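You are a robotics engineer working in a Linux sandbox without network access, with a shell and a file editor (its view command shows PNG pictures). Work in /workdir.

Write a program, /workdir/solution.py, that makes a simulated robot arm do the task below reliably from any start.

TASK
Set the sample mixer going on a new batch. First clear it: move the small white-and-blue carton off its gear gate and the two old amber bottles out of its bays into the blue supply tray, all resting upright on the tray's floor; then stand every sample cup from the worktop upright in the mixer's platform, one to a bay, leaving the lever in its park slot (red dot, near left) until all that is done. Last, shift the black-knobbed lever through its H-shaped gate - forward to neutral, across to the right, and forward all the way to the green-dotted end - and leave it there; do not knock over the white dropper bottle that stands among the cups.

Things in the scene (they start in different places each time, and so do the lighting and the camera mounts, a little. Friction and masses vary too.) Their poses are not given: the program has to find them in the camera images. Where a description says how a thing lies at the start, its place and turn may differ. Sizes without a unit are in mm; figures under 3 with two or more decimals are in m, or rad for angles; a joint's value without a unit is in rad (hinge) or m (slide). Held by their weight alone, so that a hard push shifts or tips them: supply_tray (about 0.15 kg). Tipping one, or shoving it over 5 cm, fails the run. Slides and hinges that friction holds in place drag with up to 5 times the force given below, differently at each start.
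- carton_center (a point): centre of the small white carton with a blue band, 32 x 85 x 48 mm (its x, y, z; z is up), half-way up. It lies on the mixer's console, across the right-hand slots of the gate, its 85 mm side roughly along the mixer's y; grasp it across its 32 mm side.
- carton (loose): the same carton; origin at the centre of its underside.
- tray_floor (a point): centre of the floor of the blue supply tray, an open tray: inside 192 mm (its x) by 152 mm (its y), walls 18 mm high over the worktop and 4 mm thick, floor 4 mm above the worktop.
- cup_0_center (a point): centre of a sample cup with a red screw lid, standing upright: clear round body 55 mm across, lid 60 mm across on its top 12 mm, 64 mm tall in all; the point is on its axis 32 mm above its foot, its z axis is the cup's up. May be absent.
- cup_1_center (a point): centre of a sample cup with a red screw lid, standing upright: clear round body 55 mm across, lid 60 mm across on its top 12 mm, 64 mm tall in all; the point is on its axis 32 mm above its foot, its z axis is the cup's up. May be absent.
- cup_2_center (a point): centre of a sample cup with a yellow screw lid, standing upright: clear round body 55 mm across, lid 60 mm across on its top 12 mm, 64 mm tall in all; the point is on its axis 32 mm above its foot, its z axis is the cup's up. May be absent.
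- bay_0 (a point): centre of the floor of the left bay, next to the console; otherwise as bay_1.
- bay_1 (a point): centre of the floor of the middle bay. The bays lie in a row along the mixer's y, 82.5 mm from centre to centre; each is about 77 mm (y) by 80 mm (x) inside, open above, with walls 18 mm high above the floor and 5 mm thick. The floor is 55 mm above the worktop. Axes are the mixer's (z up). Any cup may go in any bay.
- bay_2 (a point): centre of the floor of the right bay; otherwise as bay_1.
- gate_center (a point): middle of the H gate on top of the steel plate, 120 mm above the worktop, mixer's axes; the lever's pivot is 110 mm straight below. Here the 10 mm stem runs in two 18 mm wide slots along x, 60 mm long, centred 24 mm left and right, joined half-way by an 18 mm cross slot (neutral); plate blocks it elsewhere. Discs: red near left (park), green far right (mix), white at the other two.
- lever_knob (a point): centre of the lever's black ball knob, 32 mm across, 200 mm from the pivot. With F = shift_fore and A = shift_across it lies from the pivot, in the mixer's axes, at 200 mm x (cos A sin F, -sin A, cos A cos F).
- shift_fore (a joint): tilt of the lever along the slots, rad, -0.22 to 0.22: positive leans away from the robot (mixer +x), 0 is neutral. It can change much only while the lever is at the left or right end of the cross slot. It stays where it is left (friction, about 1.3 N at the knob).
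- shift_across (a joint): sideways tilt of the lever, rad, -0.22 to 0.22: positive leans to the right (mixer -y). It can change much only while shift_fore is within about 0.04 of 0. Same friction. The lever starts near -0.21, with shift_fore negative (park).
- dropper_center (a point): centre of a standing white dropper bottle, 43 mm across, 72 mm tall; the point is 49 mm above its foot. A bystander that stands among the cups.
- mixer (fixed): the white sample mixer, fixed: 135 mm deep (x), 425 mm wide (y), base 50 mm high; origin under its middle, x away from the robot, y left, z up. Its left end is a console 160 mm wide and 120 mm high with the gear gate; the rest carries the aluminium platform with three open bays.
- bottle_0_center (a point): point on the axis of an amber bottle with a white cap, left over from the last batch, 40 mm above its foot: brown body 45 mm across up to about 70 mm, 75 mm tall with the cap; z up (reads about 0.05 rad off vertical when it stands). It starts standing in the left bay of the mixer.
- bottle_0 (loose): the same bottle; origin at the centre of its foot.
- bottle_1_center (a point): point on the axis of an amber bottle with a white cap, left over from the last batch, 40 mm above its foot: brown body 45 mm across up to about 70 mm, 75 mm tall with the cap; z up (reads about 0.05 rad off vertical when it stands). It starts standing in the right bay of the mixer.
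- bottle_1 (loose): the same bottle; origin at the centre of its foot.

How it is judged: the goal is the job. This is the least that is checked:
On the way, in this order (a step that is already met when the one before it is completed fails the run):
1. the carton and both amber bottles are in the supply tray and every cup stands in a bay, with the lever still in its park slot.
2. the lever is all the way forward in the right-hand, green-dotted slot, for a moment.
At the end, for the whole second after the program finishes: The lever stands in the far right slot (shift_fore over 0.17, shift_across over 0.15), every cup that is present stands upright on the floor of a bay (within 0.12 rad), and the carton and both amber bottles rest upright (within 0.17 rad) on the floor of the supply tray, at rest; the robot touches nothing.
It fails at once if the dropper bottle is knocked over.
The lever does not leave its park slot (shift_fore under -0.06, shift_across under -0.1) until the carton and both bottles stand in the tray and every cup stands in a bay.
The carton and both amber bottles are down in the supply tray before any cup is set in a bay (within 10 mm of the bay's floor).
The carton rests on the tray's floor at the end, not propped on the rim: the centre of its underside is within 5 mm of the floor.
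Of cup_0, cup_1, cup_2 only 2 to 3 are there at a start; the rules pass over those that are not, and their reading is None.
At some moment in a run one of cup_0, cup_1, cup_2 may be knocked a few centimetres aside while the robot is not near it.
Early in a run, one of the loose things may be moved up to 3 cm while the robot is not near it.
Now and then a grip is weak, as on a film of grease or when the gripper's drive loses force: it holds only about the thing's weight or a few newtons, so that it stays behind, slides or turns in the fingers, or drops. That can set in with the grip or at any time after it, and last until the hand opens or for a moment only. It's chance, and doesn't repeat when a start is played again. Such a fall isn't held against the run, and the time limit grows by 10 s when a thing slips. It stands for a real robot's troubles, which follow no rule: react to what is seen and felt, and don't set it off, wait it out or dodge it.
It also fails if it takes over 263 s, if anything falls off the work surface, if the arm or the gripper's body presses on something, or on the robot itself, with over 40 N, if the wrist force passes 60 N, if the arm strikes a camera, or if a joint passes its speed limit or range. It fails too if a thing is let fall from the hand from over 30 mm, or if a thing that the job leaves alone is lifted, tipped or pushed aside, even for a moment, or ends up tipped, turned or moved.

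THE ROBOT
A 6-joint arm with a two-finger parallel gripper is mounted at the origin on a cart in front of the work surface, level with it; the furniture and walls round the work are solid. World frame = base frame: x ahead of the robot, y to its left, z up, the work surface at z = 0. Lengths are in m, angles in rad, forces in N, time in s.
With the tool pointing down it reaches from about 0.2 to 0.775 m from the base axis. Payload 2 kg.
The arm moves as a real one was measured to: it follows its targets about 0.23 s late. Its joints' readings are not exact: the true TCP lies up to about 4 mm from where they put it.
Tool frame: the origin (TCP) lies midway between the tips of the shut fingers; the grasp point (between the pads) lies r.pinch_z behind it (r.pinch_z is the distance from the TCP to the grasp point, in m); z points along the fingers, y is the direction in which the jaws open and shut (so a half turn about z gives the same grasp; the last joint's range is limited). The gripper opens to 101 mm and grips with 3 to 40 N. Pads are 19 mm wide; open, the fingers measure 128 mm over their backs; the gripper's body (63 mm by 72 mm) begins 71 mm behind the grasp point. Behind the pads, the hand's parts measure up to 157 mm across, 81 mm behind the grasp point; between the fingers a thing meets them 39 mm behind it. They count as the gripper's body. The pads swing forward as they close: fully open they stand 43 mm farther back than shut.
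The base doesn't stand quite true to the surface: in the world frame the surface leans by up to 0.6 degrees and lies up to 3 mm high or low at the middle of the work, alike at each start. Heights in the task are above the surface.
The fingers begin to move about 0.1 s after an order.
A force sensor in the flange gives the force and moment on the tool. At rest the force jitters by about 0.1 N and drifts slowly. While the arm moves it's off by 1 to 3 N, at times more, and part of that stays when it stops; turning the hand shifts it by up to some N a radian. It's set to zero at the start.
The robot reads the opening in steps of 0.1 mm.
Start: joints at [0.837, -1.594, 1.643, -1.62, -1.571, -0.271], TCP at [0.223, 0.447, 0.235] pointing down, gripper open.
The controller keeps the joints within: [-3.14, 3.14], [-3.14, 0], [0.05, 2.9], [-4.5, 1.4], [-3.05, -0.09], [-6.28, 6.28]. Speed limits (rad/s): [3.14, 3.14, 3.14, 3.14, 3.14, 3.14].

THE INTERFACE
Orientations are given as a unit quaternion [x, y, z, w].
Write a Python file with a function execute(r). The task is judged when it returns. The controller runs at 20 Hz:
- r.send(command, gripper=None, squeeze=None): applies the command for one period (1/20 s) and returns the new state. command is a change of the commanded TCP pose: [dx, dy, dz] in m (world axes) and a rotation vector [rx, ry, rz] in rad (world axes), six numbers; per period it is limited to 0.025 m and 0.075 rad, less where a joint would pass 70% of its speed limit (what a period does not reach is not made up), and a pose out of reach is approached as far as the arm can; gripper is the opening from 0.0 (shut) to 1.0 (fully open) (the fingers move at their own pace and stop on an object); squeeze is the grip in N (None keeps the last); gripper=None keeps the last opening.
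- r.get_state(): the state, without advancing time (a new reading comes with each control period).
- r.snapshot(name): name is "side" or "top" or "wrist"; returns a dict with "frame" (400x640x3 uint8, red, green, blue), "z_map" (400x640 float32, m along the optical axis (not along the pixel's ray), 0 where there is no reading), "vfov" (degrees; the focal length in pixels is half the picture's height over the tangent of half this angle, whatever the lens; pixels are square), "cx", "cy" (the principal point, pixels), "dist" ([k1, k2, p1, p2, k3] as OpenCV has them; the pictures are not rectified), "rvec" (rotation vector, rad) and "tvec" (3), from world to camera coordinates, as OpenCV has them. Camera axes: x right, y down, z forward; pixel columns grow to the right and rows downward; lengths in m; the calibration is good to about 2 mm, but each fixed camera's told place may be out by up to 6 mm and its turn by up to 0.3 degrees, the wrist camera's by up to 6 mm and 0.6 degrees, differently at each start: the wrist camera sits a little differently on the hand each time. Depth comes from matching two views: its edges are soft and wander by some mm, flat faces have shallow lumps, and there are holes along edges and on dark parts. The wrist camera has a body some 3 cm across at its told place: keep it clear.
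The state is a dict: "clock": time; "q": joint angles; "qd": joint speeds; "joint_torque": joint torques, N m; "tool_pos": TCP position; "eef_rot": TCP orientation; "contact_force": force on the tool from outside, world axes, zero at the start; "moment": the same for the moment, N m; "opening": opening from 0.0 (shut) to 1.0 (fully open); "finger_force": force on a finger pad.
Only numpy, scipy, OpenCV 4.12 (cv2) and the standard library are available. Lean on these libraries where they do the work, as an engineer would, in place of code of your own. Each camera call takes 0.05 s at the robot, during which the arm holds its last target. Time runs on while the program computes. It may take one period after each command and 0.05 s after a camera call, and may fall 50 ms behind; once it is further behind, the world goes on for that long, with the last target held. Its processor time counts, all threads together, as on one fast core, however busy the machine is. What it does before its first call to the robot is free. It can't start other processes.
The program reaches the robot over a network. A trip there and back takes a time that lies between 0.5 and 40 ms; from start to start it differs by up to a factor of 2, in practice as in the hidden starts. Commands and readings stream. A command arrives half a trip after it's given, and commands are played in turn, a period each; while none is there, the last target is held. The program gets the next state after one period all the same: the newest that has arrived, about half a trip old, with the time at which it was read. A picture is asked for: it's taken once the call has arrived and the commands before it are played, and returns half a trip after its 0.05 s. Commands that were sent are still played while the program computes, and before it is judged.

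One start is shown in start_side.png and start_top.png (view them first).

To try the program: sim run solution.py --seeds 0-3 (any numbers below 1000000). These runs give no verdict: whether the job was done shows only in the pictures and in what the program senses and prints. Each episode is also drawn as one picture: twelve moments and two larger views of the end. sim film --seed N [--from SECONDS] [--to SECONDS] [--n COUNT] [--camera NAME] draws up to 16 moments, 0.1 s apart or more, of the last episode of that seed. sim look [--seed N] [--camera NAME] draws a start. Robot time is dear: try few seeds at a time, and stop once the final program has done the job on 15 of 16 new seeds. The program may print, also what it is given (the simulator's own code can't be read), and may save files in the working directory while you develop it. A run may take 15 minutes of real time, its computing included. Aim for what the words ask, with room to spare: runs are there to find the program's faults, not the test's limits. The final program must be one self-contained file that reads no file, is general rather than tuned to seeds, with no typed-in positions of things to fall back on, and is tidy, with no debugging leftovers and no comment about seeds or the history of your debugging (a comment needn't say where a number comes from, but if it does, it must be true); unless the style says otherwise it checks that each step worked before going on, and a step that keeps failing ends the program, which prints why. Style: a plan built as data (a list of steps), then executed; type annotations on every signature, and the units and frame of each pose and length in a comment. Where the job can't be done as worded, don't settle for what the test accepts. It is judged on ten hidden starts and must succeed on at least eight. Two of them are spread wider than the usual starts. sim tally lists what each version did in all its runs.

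View /workdir/start_side.png

View /workdir/start_top.png

```bash
cd /workdir; ls -la; sim --help; sim run --help; sim look --help; sim film --help; nproc; python3 -c "import scipy,numpy,cv2;print(scipy.__version__,numpy.__version__,cv2.__version__)"; python3 -c "import matplotlib"
```

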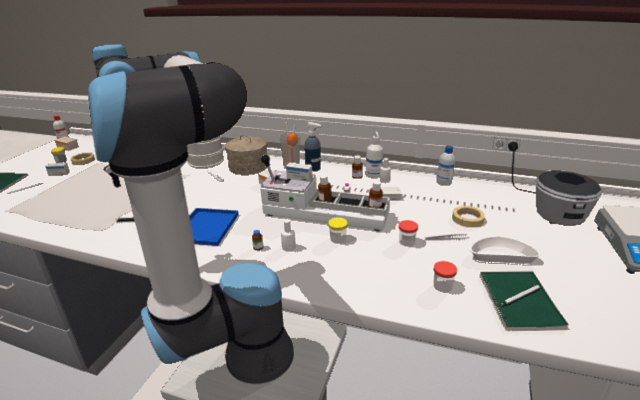

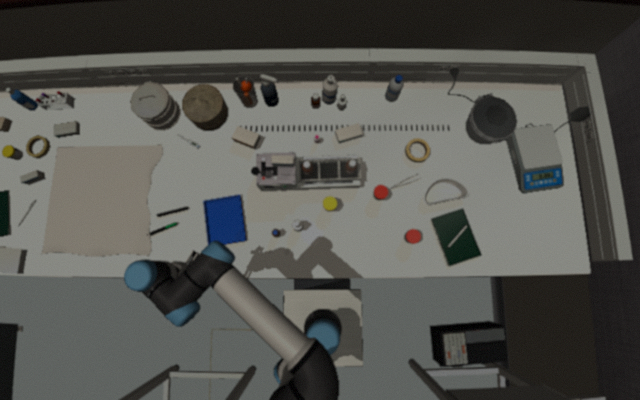

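```text
total 708
drwxr-xr-x  3 agent agent   4096 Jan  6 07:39 .
drwxr-xr-x 23 root  root    4096 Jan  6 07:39 ..
drwxr-xr-x  2 agent agent   4096 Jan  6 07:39 pics
-rw-r--r--  1 agent agent 328529 Jan  1  1970 start_side.png
-rw-r--r--  1 agent agent 379681 Jan  1  1970 start_top.png
usage: sim [-h] {run,look,film,tally} ...

positional arguments:
  {run,look,film,tally}

options:
  -h, --help            show this help message and exit
usage: sim run [-h] [--seeds SEEDS] [--film] program

positional arguments:
  program

options:
  -h, --help     show this help message and exit
  --seeds SEEDS
  --film
usage: sim look [-h] [--seed SEED] [--camera CAMERA]

options:
  -h, --help       show this help message and exit
  --seed SEED
  --camera CAMERA
usage: sim film [-h] [--seed SEED] [--from START] [--to STOP] [--n N]
                [--camera CAMERA]

options:
  -h, --help       show this help message and exit
  --seed SEED
  --from START
  --to STOP
  --n N
  --camera CAMERA
4
1.16.1 2.3.5 4.12.0
Traceback (most recent call last):
  File "<string>", line 1, in <module>
    import matplotlib
ModuleNotFoundError: No module named 'matplotlib'
```

```bash
cd /workdir; mkdir -p data; cat > ex0.py <<'E'
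import numpy as np, pickle, time
def execute(r):
    s=r.get_state(); print(s); print(r.pinch_z, [a for a in dir(r) if not a.startswith('_')])
    d={}
    for n in ("side","top","wrist"):
        d[n]=r.snapshot(n); print(n,{k:v for k,v in d[n].items() if k not in('frame','z_map')})
    d['s']=s
    pickle.dump(d,open('data/ex0_%d.pkl'%int(time.time()*1000),'wb'))
E
sim run ex0.py --seeds 0; ls data pics; for i in 1 2 3 4 5 6; do sim look --seed $i --camera top; done; ls pics
```

```text
seed 0: ran (1.51 s)
  peaks (forces smoothed over 0.04 s; joint_speed as a share of its limit): {'wrist_N': 0.01, 'joint_speed': 0.0}
  printed:
    {'clock': 0.0, 'q': array([ 0.8367  , -1.5939  ,  1.6434  , -1.6203  , -1.5708  , -0.271308]), 'qd': array([ 0.00101654, -0.00056046, -0.00097431, -0.00113818, -0.00094697,
           -0.0001762 ]), 'joint_torque': array([-1.03873796e-01, -2.07920784e+01, -2.25187175e+01, -2.45728941e+00,
           -1.02337488e-02,  1.90728239e-02]), 'tool_pos': array([0.22321514, 0.44740177, 0.23499387]), 'eef_rot': array([8.50424854e-01, 5.26096538e-01, 2.27601437e-06, 1.25138980e-06]), 'contact_force': array([0., 0., 0.]), 'moment': array([-5.97932999e-05, -8.41310832e-04,  5.08917672e-04]), 'finger_force': 0.0, 'opening': 1.0003174603174603}
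    0.015 ['Unreachable', 'get_state', 'pinch_z', 'send', 'snapshot']
    side {'vfov': 50.17259092475553, 'cx': 318.3226275219072, 'cy': 191.28607722759992, 'dist': array([-0.05384013,  0.        ,  0.        ,  0.        ,  0.        ]), 'rvec': array([ 1.74673921, -1.26857715,  0.73181062]), 'tvec': array([-0.14800244,  0.3453875 ,  0.97696255])}
    top {'vfov': 60.58379203671888, 'cx': 320.21810604257945, 'cy': 199.94801188981378, 'dist': array([-0.0642543,  0.       ,  0.       ,  0.       ,  0.       ]), 'rvec': array([ 2.11357791, -2.12139204,  0.22377667]), 'tvec': array([0.0371318 , 0.52647093, 1.34597326])}
    wrist {'vfov': 63.95576357304511, 'cx': 316.0694553292239, 'cy': 204.65559186350555, 'dist': array([0.01281815, 0.        , 0.        , 0.        , 0.        ]), 'rvec': array([-2.6637555 ,  0.62769378,  0.13112204]), 'tvec': array([0.01402873, 0.37725622, 0.61122427])}
1 run
data:
ex0_1799221249121.pkl

pics:
picture: /workdir/pics/look_1.png
picture: /workdir/pics/look_2.png
picture: /workdir/pics/look_3.png
picture: /workdir/pics/look_4.png
picture: /workdir/pics/look_5.png
picture: /workdir/pics/look_6.png
look_1.png
look_2.png
look_3.png
look_4.png
look_5.png
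look_6.png
```

```bash
cd /workdir; python3 -c "
import cv2,numpy as np,pickle,glob
ims=[cv2.imread(f'pics/look_{i}.png') for i in range(1,7)]
print(ims[0].shape)
c=[cv2.resize(i[70:300,150:520],None,fx=2,fy=2,interpolation=cv2.INTER_CUBIC) for i in ims]
cv2.imwrite('pics/m.png',np.vstack([np.hstack(c[i:i+2]) for i in (0,2,4)]))
d=pickle.load(open(glob.glob('data/ex0*')[0],'rb'))
rows=[]
from scipy.spatial.transform import Rotation as R
for n in ('side','top','wrist'):
    s=d[n]; z=s['z_map']; lo,hi=np.percentile(z[z>0],[1,90])
    zz=cv2.applyColorMap(np.uint8(np.clip((z-lo)/(hi-lo),0,1)*255),cv2.COLORMAP_JET); zz[z==0]=0
    rows.append(np.hstack([s['frame'][...,::-1],zz]))
    Rm=R.from_rotvec(s['rvec']).as_matrix(); c=-Rm.T@s['tvec']; print(n,c)
Rt=R.from_quat(d['s']['eef_rot']).as_matrix(); print(Rt.T@(c-d['s']['tool_pos']), Rt.T@Rm.T, Rt)
cv2.imwrite('pics/a.png',np.vstack(rows))
"
```

View /workdir/pics/m.png

View /workdir/pics/a.png

```text
(400, 640, 3)
side [-0.6034533  -0.37231711  0.76998517]
top [0.24383243 0.04568361 1.42430797]
wrist [0.25112209 0.53495259 0.40850654]
[ 0.09080081 -0.01411438 -0.1735125 ] [[-4.77941875e-06 -9.15982230e-01 -4.01218836e-01]
 [ 9.99999975e-01 -9.49644462e-05  2.04891494e-04]
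 [-2.25778492e-04 -4.01218825e-01  9.15982207e-01]] [[ 4.46444865e-01  8.94811143e-01  5.18786207e-06]
 [ 8.94811143e-01 -4.46444865e-01  2.66380587e-07]
 [ 2.55445470e-06  4.52323254e-06 -1.00000000e+00]]
```

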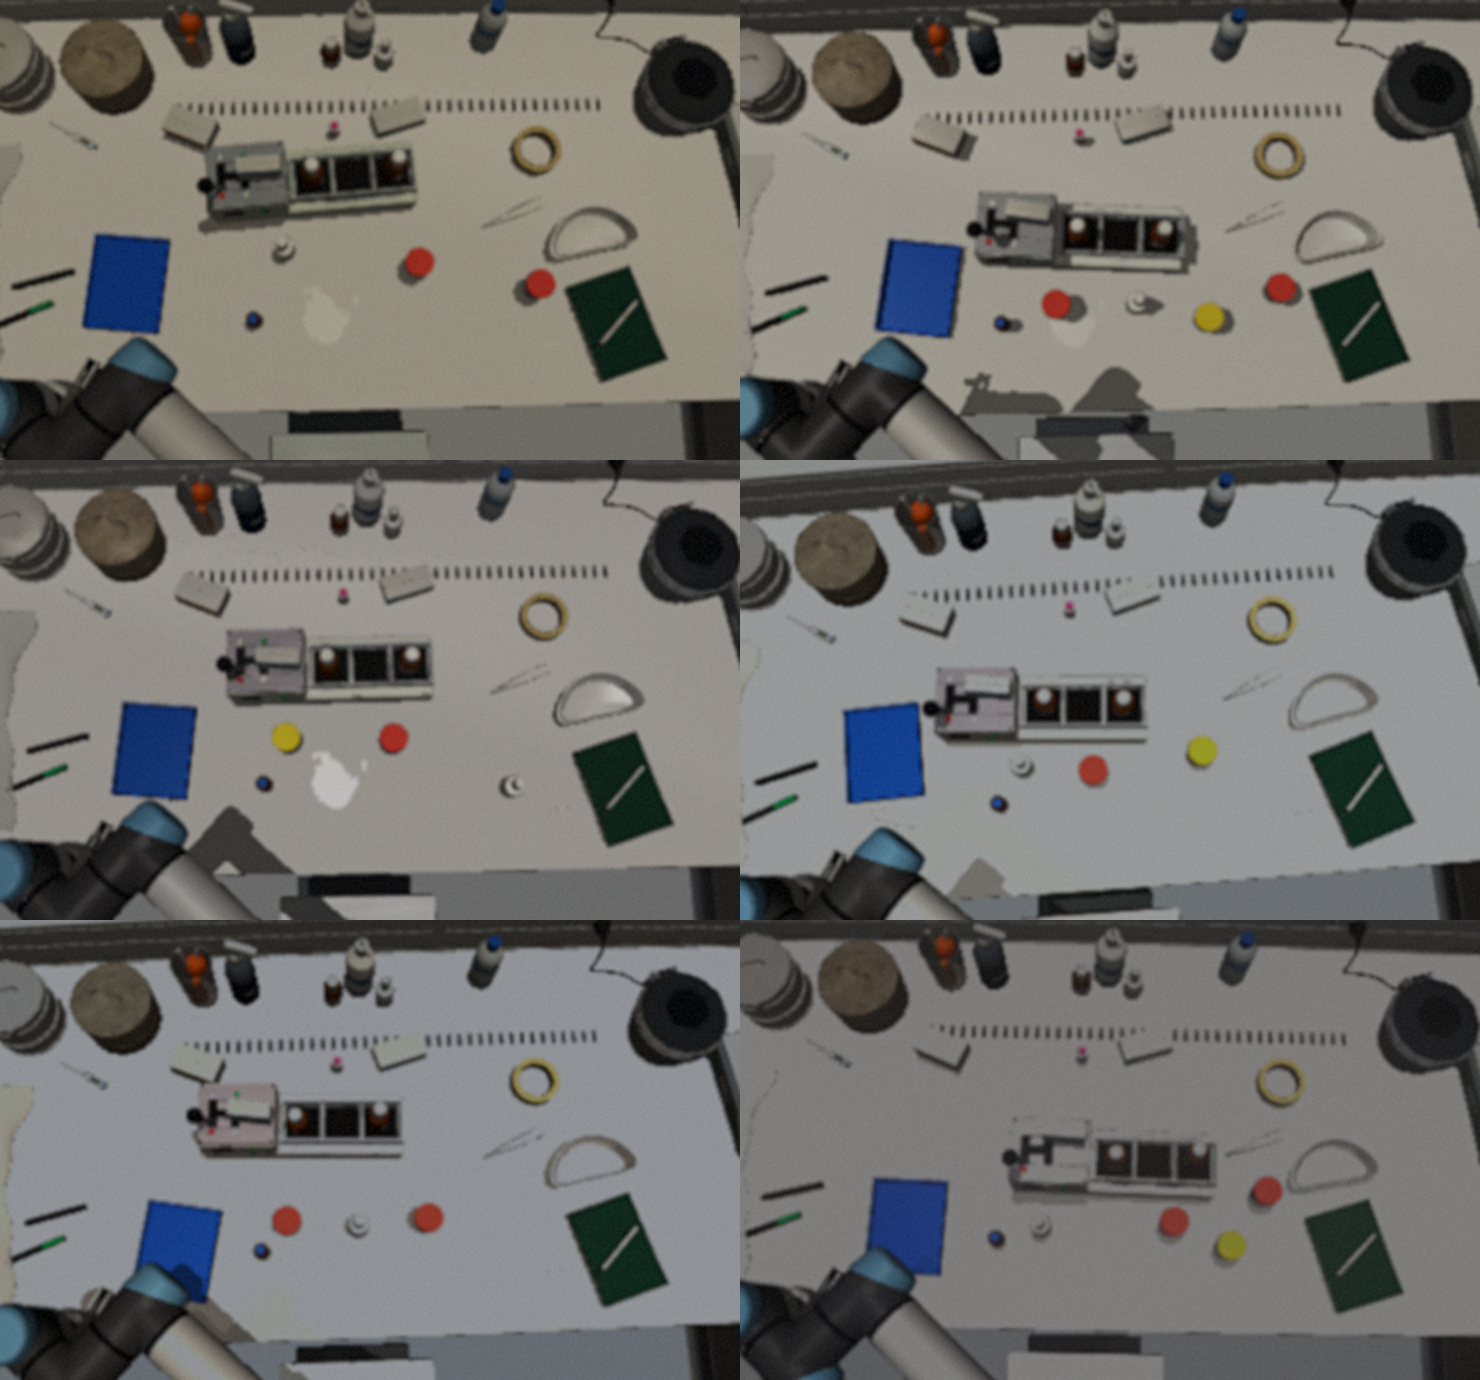

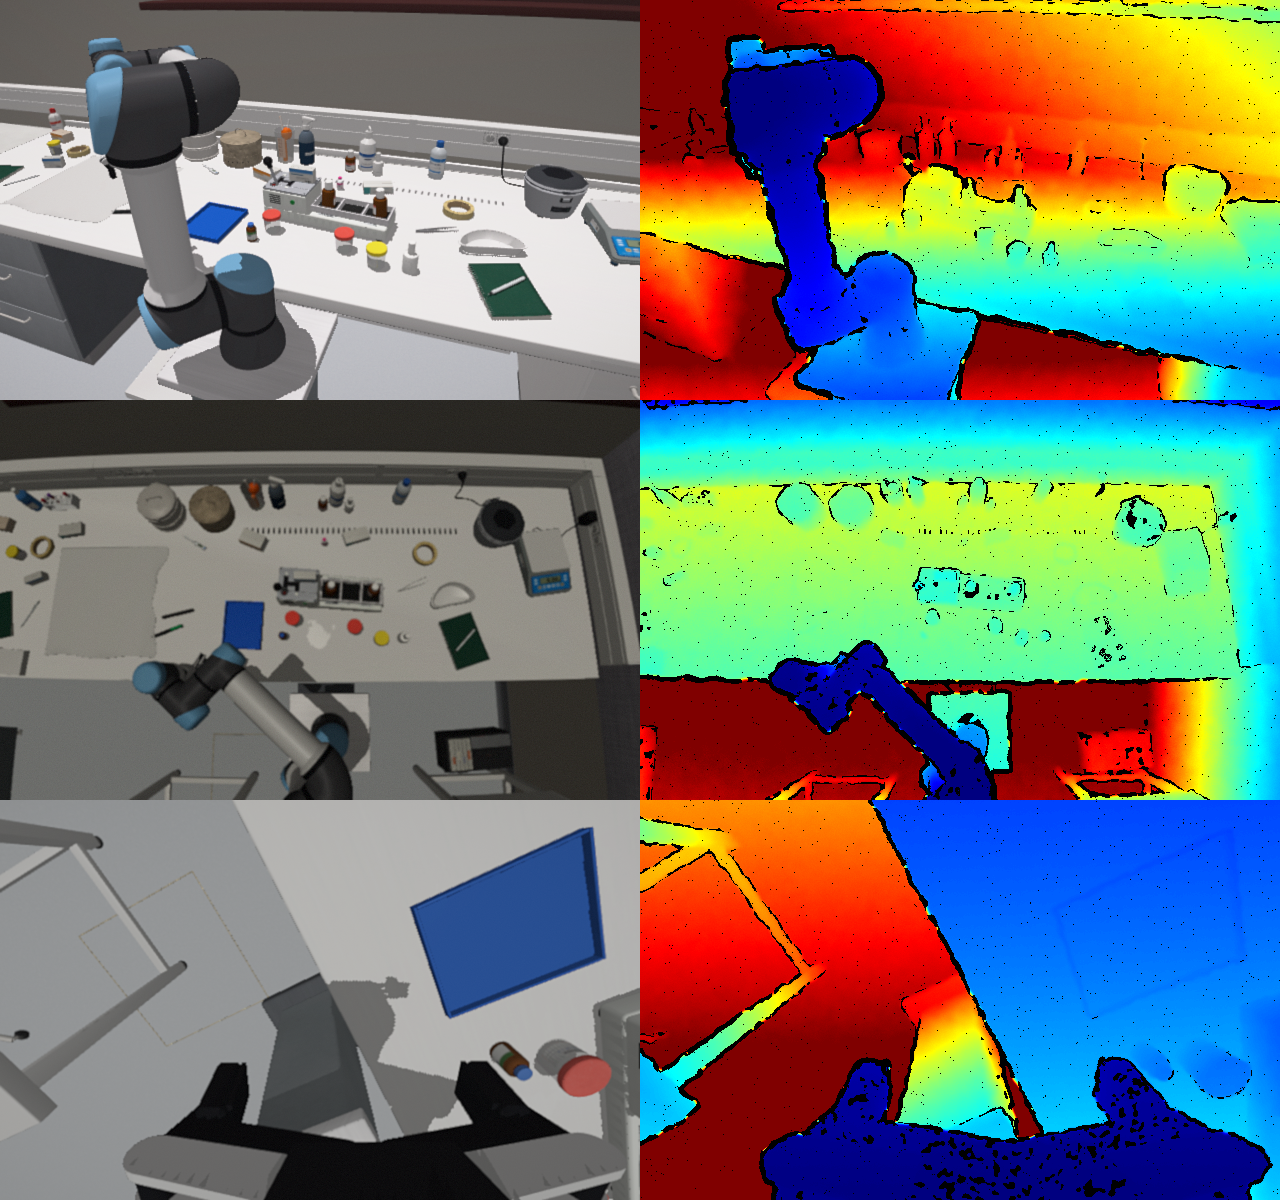

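```bash
cd /workdir; cat > ex1.py <<'E'
import numpy as np, pickle, time
from scipy.spatial.transform import Rotation as R
def execute(r):
    s=r.get_state(); P=s['tool_pos'].copy(); Q=R.from_quat(s['eef_rot']); log=[]; shots=[]
    def down(y): return R.from_euler('z',y)*R.from_quat([.70710678,.70710678,0,0])
    def go(p,y,g=None):
        nonlocal P,Q
        p=np.array(p); d=p-P; rv=(down(y)*Q.inv()).as_rotvec()
        n=int(max(np.linalg.norm(d)/.012,np.linalg.norm(rv)/.04,6)*1.5)
        u=np.linspace(0,1,n+1); u=u*u*(3-2*u)
        for a in np.diff(u):
            s=r.send(np.r_[d*a,rv*a],gripper=g); P=P+d*a; log.append((P.copy(),s))
        Q=down(y)
        for _ in range(14): s=r.send(np.zeros(6)); log.append((P.copy(),s))
        print(np.round(s['tool_pos']-p,5),np.round((R.from_quat(s['eef_rot'])*Q.inv()).as_rotvec(),4),np.round(s['contact_force'],2),np.round(s['q'],2),s['clock'])
    def snap(n='wrist'):
        d=r.snapshot(n); d['s']=r.get_state(); d['n']=n; shots.append(d)
    snap('top'); snap('side'); snap()
    go([.42,.30,.25],0); snap()
    go([.57,.12,.30],0); snap()
    go([.57,-.08,.25],0); snap()
    go([.42,-.25,.25],0); snap()
    go([.42,-.0,.25],0); snap()
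    go([.55,.05,.30],-np.pi/2); snap()
    go([.57,.05,.30],-np.pi*.99); snap()
    go([.45,.3,.30],-np.pi/2)
    go([.4,.35,.2],0)
    for g in (1,.8,.6,.45,.3,.15,0):
        for _ in range(16): s=r.send(np.zeros(6),gripper=g); log.append((P.copy(),s))
        snap(); print(g,s['opening'],s['finger_force'])
    for _ in range(30): s=r.send(np.zeros(6),gripper=1); print(round(s['opening'],3),end=' ')
    pickle.dump((shots,log),open('data/ex1_%d.pkl'%int(time.time()*1000),'wb'))
E
sim run ex1.py --seeds 1-2; ls data pics
cat > v.py <<'E'
import cv2,numpy as np,pickle,glob,sys
def zc(s):
    z=s['z_map']; lo,hi=np.percentile(z[z>0],[20,99])
    zz=cv2.applyColorMap(np.uint8(np.clip((z-lo)/(hi-lo),0,1)*255),cv2.COLORMAP_JET); zz[z==0]=0
    return zz
if __name__=='__main__':
    sh,log=pickle.load(open(sorted(glob.glob('data/ex1*'))[0],'rb'))
    cv2.imwrite('pics/a.png',np.vstack([np.hstack([s['frame'][...,::-1],zc(s)]) for s in sh[3:7]]))
    cv2.imwrite('pics/b.png',np.vstack([np.hstack([s['frame'][...,::-1],zc(s)]) for s in [sh[8],sh[9],sh[12],sh[16]]]))
E
python3 v.py
```

View /workdir/pics/a.png

View /workdir/pics/b.png

```text
seed 1: ran (34.53 s)
  peaks (forces smoothed over 0.04 s; joint_speed as a share of its limit): {'wrist_N': 0.62, 'joint_speed': 0.29}
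  printed:
    [-5.e-05  4.e-05 -0.e+00] [-0.     -0.     -0.0001] [0.57 1.54 0.03] [ 0.36 -1.56  1.57 -1.58 -1.57 -1.21] 2.4
    [-4.e-05  5.e-05 -1.e-05] [-0. -0. -0.] [ 0.76  1.52 -0.33] [-0.02 -1.39  1.25 -1.44 -1.57 -1.6 ] 4.6167
    [0.e+00 7.e-05 1.e-05] [-0.  0. -0.] [0.9  1.73 0.08] [-0.37 -1.41  1.41 -1.57 -1.57 -1.95] 6.6417
    [4.e-05 5.e-05 0.e+00] [-0.  0. -0.] [1.29 1.91 0.12] [-0.81 -1.62  1.63 -1.58 -1.57 -2.39] 8.8083
    [ 0.e+00 -6.e-05 -0.e+00] [ 0. -0.  0.] [ 1.56  1.17 -0.03] [-0.32 -1.79  1.78 -1.56 -1.57 -1.9 ] 11.125
    [-1.e-05 -0.e+00 -0.e+00] [-0.     -0.      0.0001] [-4.05 -0.04 -0.37] [-0.15 -1.46  1.34 -1.45 -1.57 -0.15] 14.8
    [-0.  0. -0.] [-0.      0.      0.0001] [-5.69  4.26  0.13] [-0.15 -1.41  1.28 -1.44 -1.57  1.39] 18.4167
    [ 1.e-05 -2.e-05 -1.e-05] [-0.      0.     -0.0001] [-3.35 -0.18 -0.09] [ 0.34 -1.49  1.37 -1.45 -1.57  0.34] 22.0333
    [ 0.e+00 -1.e-05  1.e-05] [-0.     -0.     -0.0001] [1.36 1.36 0.68] [ 0.46 -1.51  1.65 -1.71 -1.57 -1.11] 25.6333
    1 1.0003174603174603 0.0
    0.8 0.8005257936507937 0.0
    0.6 0.599375 0.0
    0.45 0.4498710317460317 0.0
    0.3 0.3003670634920635 0.0
    0.15 0.14950396825396825 0.0
    0 -0.0 0.0
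    -0.0 -0.0 0.03 0.092 0.155 0.217 0.281 0.344 0.406 0.47 0.533 0.595 0.659 0.722 0.784 0.844 0.896 0.941 0.976 0.998 1.0 1.0 1.0 1.0 1.0 1.0 1.0 1.0 1.0 1.0 
seed 2: ran (34.67 s)
  peaks (forces smoothed over 0.04 s; joint_speed as a share of its limit): {'wrist_N': 0.62, 'joint_speed': 0.29}
  printed:
    [-5.e-05  4.e-05 -0.e+00] [-0.     -0.     -0.0001] [-0.52  0.42  0.14] [ 0.36 -1.56  1.57 -1.58 -1.57 -1.21] 2.4083
    [-4.e-05  5.e-05 -2.e-05] [-0.  0. -0.] [0.39 0.85 0.13] [-0.02 -1.39  1.25 -1.44 -1.57 -1.6 ] 4.6333
    [0.e+00 8.e-05 1.e-05] [-0.  0. -0.] [-0.08  0.37 -0.15] [-0.37 -1.41  1.41 -1.57 -1.57 -1.95] 6.6667
    [5.e-05 5.e-05 0.e+00] [-0.  0. -0.] [0.51 0.37 0.18] [-0.81 -1.62  1.63 -1.58 -1.57 -2.39] 8.8417
    [-0.e+00 -6.e-05 -0.e+00] [-0.  0.  0.] [ 0.23 -0.25  0.  ] [-0.32 -1.79  1.78 -1.56 -1.57 -1.9 ] 11.175
    [-1.e-05 -0.e+00 -0.e+00] [-0.     -0.      0.0001] [-1.39 -0.83 -0.15] [-0.15 -1.46  1.34 -1.45 -1.57 -0.15] 14.85
    [-0.  0. -0.] [-0.      0.      0.0001] [-2.67  0.69 -0.1 ] [-0.15 -1.41  1.28 -1.44 -1.57  1.39] 18.475
    [ 1.e-05 -2.e-05 -1.e-05] [-0.      0.     -0.0001] [-0.88 -1.43 -0.01] [ 0.34 -1.49  1.37 -1.45 -1.57  0.34] 22.1
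    [ 1.e-05 -0.e+00  0.e+00] [-0.      0.     -0.0001] [-0.15  0.38  0.22] [ 0.46 -1.51  1.65 -1.71 -1.57 -1.11] 25.7
    1 1.0003174603174603 0.0
    0.8 0.8005257936507937 0.0
    0.6 0.599375 0.0
    0.45 0.4498710317460317 0.0
    0.3 0.3003670634920635 0.0
    0.15 0.14950396825396825 0.0
    0 -0.0 0.0
    -0.0 -0.0 0.02 0.082 0.144 0.207 0.27 0.333 0.397 0.459 0.522 0.586 0.648 0.711 0.773 0.835 0.888 0.934 0.97 0.996 1.0 1.0 1.0 1.0 1.0 1.0 1.0 1.0 1.0 1.0 
seed 1 drawn, picture: /workdir/pics/film_3_1.png
seed 2 drawn, picture: /workdir/pics/film_3_2.png
2 run
data:
ex0_1799221249121.pkl
ex1_1799221341268.pkl
ex1_1799221341508.pkl

pics:
a.png
film_3_1.png
film_3_2.png
look_1.png
look_2.png
look_3.png
look_4.png
look_5.png
look_6.png
m.png
```

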